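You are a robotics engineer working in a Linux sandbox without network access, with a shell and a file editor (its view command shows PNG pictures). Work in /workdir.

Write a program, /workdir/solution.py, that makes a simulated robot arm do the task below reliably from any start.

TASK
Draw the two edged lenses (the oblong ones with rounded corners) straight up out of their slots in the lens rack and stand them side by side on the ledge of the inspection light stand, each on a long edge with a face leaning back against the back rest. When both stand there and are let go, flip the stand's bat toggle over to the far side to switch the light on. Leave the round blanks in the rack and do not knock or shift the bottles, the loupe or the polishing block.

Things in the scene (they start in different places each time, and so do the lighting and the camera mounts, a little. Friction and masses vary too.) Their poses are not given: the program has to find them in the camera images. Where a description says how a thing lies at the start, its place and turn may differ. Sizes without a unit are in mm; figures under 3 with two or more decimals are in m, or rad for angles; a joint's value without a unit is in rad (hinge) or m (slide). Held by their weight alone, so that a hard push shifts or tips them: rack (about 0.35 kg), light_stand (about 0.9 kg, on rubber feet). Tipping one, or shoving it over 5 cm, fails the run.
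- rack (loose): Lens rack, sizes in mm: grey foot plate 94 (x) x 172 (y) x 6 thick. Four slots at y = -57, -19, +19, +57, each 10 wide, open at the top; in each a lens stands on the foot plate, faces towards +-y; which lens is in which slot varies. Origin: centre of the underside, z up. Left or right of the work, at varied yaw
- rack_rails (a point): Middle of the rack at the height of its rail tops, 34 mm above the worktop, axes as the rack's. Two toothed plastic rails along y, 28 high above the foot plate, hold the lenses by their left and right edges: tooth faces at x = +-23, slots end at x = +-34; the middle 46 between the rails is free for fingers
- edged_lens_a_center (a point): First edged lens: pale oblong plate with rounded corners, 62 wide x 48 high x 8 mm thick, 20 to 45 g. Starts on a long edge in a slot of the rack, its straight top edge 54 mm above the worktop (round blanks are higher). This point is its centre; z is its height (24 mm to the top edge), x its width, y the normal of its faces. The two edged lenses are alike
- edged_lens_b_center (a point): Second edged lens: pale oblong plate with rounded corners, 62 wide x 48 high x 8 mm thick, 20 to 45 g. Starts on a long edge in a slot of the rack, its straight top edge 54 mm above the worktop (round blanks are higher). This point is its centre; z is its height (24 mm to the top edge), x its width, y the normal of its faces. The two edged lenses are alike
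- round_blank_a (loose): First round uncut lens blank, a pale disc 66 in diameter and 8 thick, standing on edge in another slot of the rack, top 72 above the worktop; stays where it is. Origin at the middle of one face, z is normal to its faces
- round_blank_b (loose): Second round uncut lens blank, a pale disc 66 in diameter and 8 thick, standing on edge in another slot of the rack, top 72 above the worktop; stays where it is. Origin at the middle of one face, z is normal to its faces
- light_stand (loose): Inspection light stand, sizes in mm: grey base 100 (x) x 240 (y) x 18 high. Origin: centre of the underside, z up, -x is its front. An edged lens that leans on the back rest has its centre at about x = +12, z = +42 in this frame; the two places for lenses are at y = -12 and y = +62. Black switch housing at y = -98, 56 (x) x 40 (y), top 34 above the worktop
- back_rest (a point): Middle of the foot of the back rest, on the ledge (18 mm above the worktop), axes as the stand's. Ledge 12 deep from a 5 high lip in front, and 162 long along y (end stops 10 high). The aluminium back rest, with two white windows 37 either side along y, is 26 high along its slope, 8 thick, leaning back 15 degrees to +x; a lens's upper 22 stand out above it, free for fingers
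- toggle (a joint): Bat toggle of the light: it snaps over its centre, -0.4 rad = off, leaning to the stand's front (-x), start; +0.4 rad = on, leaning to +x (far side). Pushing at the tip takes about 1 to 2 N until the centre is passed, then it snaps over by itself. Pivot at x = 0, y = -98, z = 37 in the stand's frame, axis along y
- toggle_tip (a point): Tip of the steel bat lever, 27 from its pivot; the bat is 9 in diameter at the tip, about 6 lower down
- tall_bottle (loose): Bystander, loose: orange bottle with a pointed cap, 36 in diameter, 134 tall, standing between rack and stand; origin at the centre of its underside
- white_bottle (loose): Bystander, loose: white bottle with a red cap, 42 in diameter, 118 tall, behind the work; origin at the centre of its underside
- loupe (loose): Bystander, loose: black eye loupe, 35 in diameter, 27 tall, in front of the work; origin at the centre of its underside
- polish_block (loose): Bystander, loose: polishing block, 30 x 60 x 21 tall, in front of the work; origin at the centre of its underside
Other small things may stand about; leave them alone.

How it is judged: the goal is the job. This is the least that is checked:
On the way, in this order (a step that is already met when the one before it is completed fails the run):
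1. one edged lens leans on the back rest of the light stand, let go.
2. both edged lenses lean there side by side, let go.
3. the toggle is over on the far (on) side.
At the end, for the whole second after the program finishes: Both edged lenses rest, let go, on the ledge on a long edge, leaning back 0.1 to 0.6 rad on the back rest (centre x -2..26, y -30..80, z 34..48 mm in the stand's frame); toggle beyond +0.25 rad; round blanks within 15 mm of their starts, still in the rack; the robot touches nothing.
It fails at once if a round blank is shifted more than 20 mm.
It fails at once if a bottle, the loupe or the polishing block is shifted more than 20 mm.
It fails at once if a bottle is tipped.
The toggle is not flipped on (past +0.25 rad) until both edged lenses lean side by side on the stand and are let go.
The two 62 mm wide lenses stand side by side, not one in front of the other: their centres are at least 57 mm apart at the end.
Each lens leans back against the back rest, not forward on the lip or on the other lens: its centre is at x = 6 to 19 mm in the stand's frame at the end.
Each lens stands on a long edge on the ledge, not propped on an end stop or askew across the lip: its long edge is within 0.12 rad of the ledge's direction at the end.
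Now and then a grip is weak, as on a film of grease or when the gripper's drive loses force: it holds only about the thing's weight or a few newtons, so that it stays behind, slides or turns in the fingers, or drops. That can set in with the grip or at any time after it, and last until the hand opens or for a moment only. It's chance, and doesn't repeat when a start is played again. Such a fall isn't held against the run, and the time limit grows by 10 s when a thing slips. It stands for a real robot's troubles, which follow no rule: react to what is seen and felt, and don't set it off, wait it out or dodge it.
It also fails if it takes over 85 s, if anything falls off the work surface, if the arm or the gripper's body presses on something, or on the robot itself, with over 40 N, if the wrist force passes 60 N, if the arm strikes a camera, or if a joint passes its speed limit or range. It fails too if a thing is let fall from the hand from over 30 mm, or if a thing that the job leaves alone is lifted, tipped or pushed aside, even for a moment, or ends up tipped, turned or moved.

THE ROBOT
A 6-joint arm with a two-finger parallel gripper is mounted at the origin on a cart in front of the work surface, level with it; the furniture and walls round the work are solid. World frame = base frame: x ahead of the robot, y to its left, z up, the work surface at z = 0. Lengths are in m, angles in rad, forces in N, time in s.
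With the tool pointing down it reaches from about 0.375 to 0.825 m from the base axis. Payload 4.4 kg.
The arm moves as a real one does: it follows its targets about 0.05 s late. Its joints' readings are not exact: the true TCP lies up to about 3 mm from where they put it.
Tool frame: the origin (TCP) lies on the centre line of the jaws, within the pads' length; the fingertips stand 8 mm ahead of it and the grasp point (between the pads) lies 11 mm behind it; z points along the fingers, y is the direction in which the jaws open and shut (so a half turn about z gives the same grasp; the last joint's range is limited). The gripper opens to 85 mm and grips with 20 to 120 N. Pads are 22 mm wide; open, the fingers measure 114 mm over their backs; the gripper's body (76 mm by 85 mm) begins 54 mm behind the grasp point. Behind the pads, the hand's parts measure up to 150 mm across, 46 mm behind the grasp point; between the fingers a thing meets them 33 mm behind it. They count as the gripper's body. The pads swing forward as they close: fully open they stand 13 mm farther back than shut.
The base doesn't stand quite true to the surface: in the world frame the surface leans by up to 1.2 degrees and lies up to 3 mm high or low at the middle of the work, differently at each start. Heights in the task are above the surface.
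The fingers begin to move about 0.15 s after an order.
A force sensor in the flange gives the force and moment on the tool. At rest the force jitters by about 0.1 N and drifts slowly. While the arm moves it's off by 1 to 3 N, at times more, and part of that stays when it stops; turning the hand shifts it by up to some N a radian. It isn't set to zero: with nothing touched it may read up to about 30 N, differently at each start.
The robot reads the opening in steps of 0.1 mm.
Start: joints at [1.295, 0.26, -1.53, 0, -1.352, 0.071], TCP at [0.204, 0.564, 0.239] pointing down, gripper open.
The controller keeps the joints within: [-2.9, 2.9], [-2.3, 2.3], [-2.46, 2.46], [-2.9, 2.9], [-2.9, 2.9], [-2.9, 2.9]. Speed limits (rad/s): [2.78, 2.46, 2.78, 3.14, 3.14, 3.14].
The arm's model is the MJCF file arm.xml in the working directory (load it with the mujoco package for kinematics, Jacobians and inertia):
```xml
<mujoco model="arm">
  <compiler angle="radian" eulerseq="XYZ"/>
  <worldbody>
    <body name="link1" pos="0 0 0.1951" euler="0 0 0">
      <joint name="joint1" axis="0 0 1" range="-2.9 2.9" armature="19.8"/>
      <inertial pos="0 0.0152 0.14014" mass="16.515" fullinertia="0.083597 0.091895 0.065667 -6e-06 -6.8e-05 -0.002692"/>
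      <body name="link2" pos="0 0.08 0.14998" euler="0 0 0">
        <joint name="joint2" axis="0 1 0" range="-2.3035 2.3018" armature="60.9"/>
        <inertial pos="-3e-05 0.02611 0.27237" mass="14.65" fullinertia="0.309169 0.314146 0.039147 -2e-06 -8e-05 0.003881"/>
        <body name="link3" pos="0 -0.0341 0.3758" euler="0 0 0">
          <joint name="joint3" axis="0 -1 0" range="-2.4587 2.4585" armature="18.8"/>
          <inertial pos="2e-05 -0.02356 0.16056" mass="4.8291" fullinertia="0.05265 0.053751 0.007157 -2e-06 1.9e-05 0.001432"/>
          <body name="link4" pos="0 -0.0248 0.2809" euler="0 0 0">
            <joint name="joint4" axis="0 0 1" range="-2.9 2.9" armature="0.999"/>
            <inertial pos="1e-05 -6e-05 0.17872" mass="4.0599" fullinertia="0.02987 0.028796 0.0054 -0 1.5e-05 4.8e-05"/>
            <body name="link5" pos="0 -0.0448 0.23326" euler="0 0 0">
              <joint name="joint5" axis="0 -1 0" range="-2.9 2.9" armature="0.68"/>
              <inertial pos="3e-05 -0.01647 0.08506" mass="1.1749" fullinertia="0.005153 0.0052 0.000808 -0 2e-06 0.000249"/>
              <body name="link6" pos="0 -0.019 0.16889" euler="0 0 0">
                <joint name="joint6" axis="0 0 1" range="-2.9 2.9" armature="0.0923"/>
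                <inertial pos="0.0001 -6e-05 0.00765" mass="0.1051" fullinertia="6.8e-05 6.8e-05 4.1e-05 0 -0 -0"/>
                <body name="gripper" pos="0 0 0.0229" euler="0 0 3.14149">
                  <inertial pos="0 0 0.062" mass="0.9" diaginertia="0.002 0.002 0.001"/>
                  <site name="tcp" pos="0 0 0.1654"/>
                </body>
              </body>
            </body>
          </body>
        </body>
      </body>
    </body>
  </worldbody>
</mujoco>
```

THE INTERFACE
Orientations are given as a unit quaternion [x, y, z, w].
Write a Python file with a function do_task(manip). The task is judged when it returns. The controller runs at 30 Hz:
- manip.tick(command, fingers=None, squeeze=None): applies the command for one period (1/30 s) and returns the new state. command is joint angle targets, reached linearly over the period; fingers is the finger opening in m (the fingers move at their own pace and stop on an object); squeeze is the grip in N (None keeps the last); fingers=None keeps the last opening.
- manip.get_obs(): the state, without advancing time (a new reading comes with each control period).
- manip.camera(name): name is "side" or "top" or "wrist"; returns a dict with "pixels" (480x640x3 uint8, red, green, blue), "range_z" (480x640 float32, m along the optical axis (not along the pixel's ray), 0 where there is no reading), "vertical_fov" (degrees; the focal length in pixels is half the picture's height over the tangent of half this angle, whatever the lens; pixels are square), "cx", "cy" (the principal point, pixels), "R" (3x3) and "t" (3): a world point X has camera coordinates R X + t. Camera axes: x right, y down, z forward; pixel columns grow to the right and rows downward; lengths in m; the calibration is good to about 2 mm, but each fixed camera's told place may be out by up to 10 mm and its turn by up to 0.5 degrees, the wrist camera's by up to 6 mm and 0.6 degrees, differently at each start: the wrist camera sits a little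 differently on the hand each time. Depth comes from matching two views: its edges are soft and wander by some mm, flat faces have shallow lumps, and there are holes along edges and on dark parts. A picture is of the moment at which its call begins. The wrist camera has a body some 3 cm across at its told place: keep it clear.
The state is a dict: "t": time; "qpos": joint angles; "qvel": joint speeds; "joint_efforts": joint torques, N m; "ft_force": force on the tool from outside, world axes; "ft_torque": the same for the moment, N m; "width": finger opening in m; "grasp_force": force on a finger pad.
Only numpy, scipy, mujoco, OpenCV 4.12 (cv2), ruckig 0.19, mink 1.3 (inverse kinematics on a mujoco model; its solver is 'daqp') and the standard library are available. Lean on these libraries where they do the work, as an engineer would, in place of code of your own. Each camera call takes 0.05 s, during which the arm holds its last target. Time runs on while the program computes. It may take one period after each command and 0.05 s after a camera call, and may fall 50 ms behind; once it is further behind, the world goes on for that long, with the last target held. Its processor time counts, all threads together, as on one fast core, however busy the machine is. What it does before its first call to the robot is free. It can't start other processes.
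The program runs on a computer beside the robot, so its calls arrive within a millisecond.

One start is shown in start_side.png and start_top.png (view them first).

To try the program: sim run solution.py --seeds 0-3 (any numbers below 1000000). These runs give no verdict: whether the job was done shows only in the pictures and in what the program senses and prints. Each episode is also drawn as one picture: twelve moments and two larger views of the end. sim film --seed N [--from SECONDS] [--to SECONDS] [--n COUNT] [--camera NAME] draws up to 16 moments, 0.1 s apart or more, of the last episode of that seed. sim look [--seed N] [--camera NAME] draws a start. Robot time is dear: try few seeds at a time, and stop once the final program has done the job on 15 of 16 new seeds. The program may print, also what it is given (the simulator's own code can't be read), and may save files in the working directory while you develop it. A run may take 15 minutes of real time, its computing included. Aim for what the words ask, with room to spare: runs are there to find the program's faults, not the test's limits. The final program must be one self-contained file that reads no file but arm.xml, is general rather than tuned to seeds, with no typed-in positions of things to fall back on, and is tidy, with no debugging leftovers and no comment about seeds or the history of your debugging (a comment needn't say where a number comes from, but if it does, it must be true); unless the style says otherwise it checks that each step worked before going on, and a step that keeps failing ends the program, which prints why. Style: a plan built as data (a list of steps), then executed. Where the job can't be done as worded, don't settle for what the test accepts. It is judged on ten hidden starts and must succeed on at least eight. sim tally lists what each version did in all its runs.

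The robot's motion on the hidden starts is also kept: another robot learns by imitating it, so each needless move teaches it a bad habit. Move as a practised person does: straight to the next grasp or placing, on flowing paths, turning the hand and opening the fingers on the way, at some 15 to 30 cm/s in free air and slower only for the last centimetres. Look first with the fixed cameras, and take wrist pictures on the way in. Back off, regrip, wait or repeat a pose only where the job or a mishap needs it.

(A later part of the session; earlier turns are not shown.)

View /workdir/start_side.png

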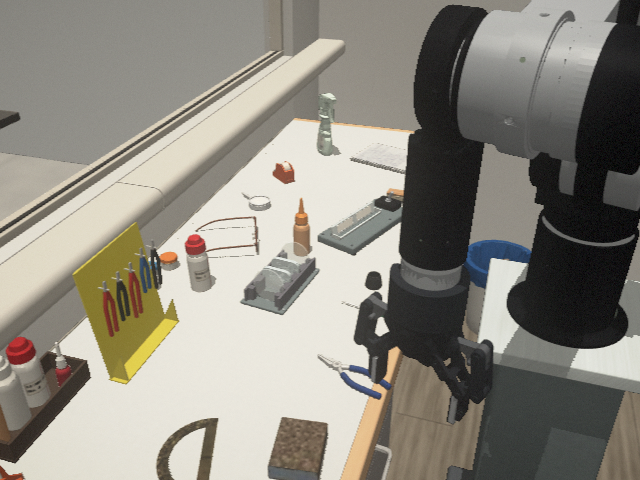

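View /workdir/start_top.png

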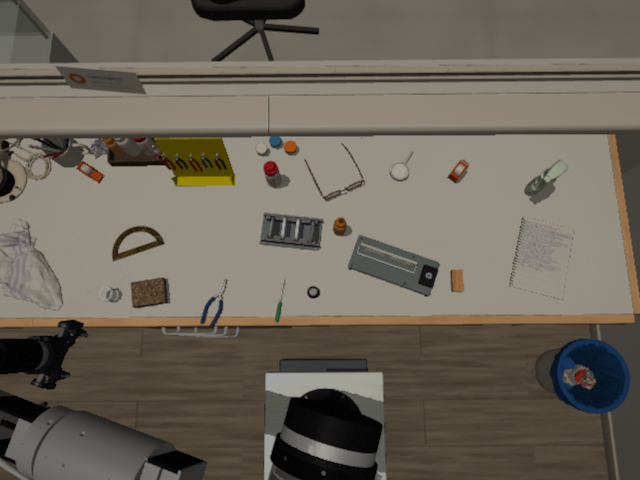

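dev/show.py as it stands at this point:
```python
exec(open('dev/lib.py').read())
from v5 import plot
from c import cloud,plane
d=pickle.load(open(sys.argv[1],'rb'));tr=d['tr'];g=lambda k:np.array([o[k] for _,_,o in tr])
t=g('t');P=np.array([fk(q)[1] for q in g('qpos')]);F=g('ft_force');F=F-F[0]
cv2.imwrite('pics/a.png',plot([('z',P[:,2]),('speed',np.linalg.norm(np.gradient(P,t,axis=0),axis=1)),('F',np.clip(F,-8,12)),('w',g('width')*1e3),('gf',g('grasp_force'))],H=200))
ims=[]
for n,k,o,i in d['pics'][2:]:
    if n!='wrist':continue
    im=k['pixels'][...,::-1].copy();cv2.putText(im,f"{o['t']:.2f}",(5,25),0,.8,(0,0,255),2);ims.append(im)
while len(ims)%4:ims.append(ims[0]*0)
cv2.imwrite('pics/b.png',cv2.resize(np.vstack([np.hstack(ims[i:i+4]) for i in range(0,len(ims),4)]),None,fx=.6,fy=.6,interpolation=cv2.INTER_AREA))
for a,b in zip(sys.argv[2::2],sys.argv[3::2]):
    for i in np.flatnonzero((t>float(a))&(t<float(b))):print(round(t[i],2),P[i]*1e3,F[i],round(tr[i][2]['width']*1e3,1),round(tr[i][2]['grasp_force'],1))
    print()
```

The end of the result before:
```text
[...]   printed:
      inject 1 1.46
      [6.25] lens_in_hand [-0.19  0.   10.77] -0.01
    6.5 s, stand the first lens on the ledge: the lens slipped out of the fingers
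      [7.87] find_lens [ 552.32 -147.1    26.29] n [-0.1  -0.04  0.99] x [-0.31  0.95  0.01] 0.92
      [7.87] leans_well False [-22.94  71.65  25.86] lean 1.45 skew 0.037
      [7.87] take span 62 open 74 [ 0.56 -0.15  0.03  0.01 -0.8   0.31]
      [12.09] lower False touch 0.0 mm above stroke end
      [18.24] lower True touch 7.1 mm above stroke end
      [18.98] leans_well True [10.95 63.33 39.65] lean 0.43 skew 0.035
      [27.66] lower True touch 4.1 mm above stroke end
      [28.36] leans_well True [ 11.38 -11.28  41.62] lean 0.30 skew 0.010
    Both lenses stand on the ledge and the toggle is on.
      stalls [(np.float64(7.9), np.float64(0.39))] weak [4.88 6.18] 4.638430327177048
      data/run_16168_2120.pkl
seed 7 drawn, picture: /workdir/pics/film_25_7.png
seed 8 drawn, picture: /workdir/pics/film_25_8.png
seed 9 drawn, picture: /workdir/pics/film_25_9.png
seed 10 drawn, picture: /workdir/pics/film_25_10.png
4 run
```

View /workdir/pics/film_25_10.png

View /workdir/pics/film_25_8.png

```bash
cd /workdir; python dev/show.py data/run_16211_2119.pkl 4.4 5.3 38.3 39.6 | cut -c1-90
```

View /workdir/pics/a.png

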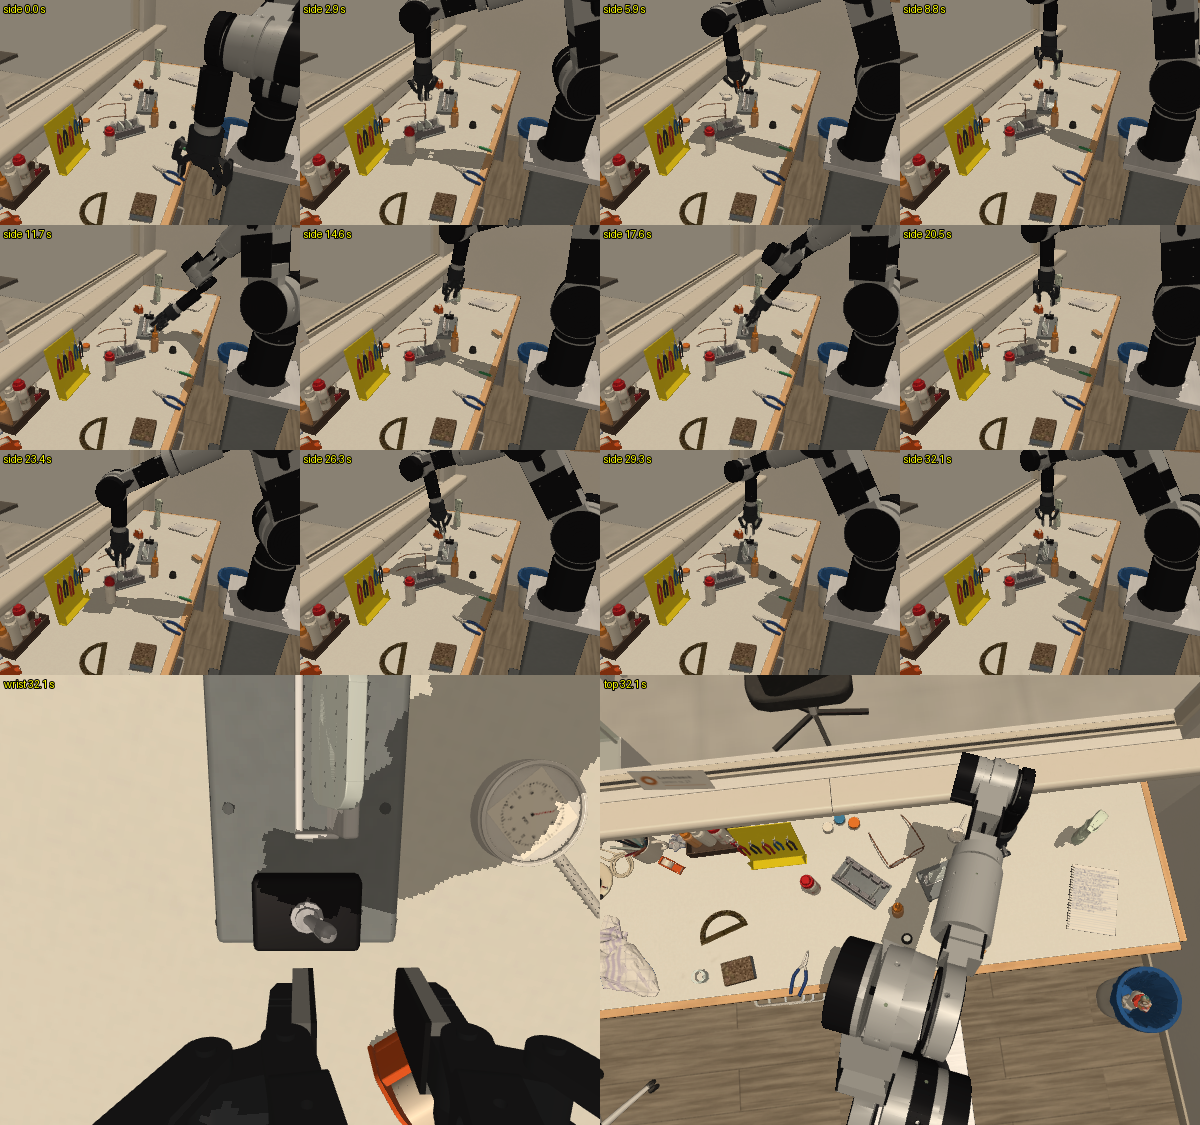

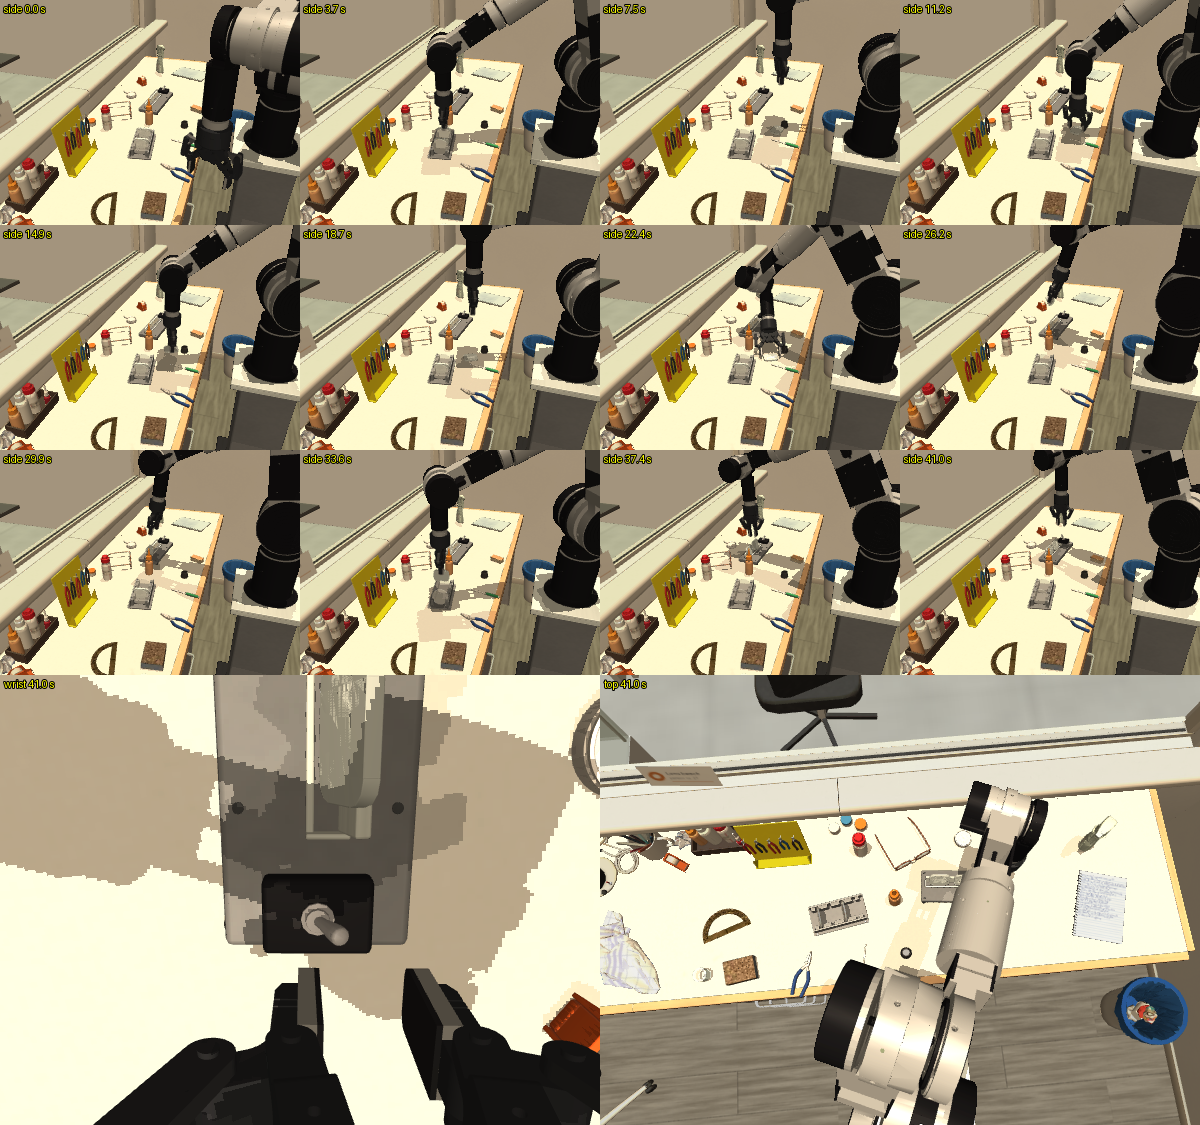

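```text
4.42 [518.48 130.45  51.05] [-2.59  5.47 -1.13] 7.4 24.7
4.46 [518.42 130.43  53.97] [-2.24  4.97 -0.54] 7.4 24.7
4.49 [518.53 130.47  57.58] [-2.69  4.61 -0.89] 7.4 24.7
4.53 [518.79 130.45  61.85] [-3.07  5.9  -1.52] 7.4 24.7
4.56 [519.12 130.33  66.73] [-2.24  6.56 -0.52] 7.4 24.7
4.59 [519.39 130.33  72.1 ] [-2.56  6.09  0.7 ] 7.4 24.7
4.62 [519.57 130.39  77.87] [-1.87  5.46 -0.25] 7.4 24.7
4.66 [519.69 130.43  83.87] [-1.91  6.19 -0.14] 7.4 24.8
4.69 [519.72 130.43  90.  ] [-1.87  5.97 -0.2 ] 7.4 24.8
4.72 [519.68 130.41  96.14] [-2.63  5.78 -1.74] 7.4 24.8
4.76 [519.61 130.39 102.22] [-2.36  6.26 -1.35] 7.4 24.8
4.79 [519.54 130.36 108.21] [-2.41  6.02 -0.87] 7.4 24.8
4.82 [519.53 130.29 114.11] [-1.91  6.59  0.36] 7.4 24.8
4.86 [519.66 129.84 119.95] [-1.76  6.67  1.39] 7.4 24.8
4.89 [519.97 128.82 125.78] [-2.08  6.14 -0.03] 7.4 24.8
4.92 [520.48 127.1  131.65] [-2.78  7.    0.05] 7.4 24.8
4.96 [521.01 125.07 137.45] [-4.25  7.23 -0.5 ] 7.4 24.8
4.99 [521.57 122.69 143.19] [-3.19  5.46 -0.37] 8.6 0.0
5.03 [522.23 119.76 148.87] [-2.97  4.94  0.1 ] 9.4 0.0
5.06 [523.06 116.23 154.46] [-3.51  5.78  0.28] 9.5 0.0
5.09 [524.03 112.12 159.96] [-4.38  5.84  0.01] 9.5 0.0
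5.12 [525.15 107.49 165.37] [-3.73  5.61 -0.02] 9.5 0.0
5.16 [526.38 102.34 170.73] [-1.53  4.86 -0.18] 9.5 0.0
5.19 [527.75  96.66 176.09] [-3.03  4.61  0.57] 8.1 0.0
5.22 [529.19  90.51 181.4 ] [-1.28  5.48  0.3 ] 3.6 0.0
5.26 [530.66  83.91 186.49] [-2.85  5.35 -1.36] 0.4 0.0
5.29 [532.14  77.24 191.63] [-2.84  4.81 -0.22] 0.0 0.0

38.31 [ 548.77 -290.36   64.16] [ 0.43 -0.14  0.09] 28.0 0.0
38.34 [ 548.75 -290.34   61.34] [ 1.15 -0.17 -0.15] 28.0 0.0
38.38 [ 548.85 -290.39   59.11] [ 1.42 -0.32 -0.05] 28.0 0.0
38.41 [ 549.12 -290.51   57.5 ] [ 2.13 -1.07  1.  ] 28.0 0.0
38.44 [ 549.03 -290.47   56.14] [ 1.76 -0.65 -0.23] 28.0 0.0
38.48 [ 549.12 -290.51   55.33] [ 0.74 -0.3  -0.34] 28.0 0.0
38.51 [ 550.   -290.85   55.12] [ 1.14 -0.33 -0.99] 28.0 0.0
38.54 [ 551.56 -291.29   55.35] [ 2.83 -0.4  -0.62] 28.0 0.0
38.58 [ 553.01 -291.5    55.91] [ 2.07 -0.45 -0.62] 28.0 0.0
38.61 [ 554.53 -291.61   56.63] [0.84 0.06 0.36] 28.0 0.0
38.64 [ 556.23 -291.73   57.36] [-1.76  0.16 -0.54] 28.0 1.3
38.67 [ 557.97 -291.85   58.07] [-0.76 -0.7   1.5 ] 28.0 1.1
38.71 [ 559.66 -291.94   58.69] [-1.61 -2.02  1.36] 28.0 1.1
38.74 [ 561.3  -292.04   59.23] [ 0.48 -0.88  0.71] 28.0 0.6
38.78 [ 562.84 -292.11   59.71] [ 0.64 -0.88  0.72] 28.0 0.3
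38.81 [ 564.27 -291.95   60.1 ] [ 0.99 -0.81  0.51] 28.0 0.2
38.84 [ 565.49 -291.75   60.44] [ 1.44 -0.86  0.11] 28.0 0.1
38.88 [ 566.43 -291.69   60.79] [ 1.66 -1.05 -0.48] 28.0 0.0
38.91 [ 567.15 -291.7    61.25] [ 1.24 -1.01 -0.23] 28.0 0.0
38.94 [ 567.71 -291.79   62.04] [ 1.59 -0.45  0.54] 28.0 0.0
38.98 [ 567.94 -291.89   62.88] [ 1.18 -0.28 -0.38] 28.0 0.0
39.01 [ 568.05 -291.93   64.11] [ 1.13 -1.05 -0.39] 28.0 0.0
39.04 [ 568.09 -291.95   65.84] [ 1.18 -0.3  -0.18] 28.0 0.0
39.08 [ 568.1  -291.95   68.15] [ 1.79 -0.2  -0.26] 28.0 0.0
39.11 [ 568.11 -291.96   71.07] [ 1.97 -0.31 -0.48] 28.0 0.0
39.14 [ 568.16 -291.98   74.61] [ 1.62 -0.02 -0.44] 28.0 0.0
39.17 [ 568.21 -292.01   78.7 ] [ 1.57 -0.08 -0.53] 28.0 0.0
39.21 [ 568.28 -292.03   83.25] [ 0.5  -0.7  -0.63] 28.0 0.0
39.24 [ 568.35 -292.06   88.12] [ 0.86 -0.77 -0.64] 28.0 0.0
39.28 [ 568.4  -292.08   93.14] [ 1.23 -0.64  0.77] 28.0 0.0
39.31 [ 568.44 -292.1    98.18] [ 1.41 -1.14  0.22] 28.0 0.0
39.34 [ 568.47 -292.11  103.08] [ 2.31 -0.36  1.25] 28.0 0.0
39.38 [ 568.47 -292.12  107.7 ] [ 1.36 -0.85  0.57] 28.0 0.0
39.41 [ 568.46 -292.11  111.9 ] [ 1.2  -1.54  1.04] 28.0 0.0
39.44 [ 568.45 -292.11  115.6 ] [ 2.   -1.35 -0.69] 28.0 0.0
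39.48 [ 568.44 -292.1   118.78] [ 2.46 -0.76 -0.51] 28.0 0.0
39.51 [ 568.43 -292.1   121.41] [ 1.66 -0.87 -0.56] 28.0 0.0
39.54 [ 568.43 -292.1   123.5 ] [ 1.62 -1.11 -0.25] 28.0 0.0
39.58 [ 568.42 -292.1   125.05] [ 1.07 -0.75  0.35] 28.0 0.0
```

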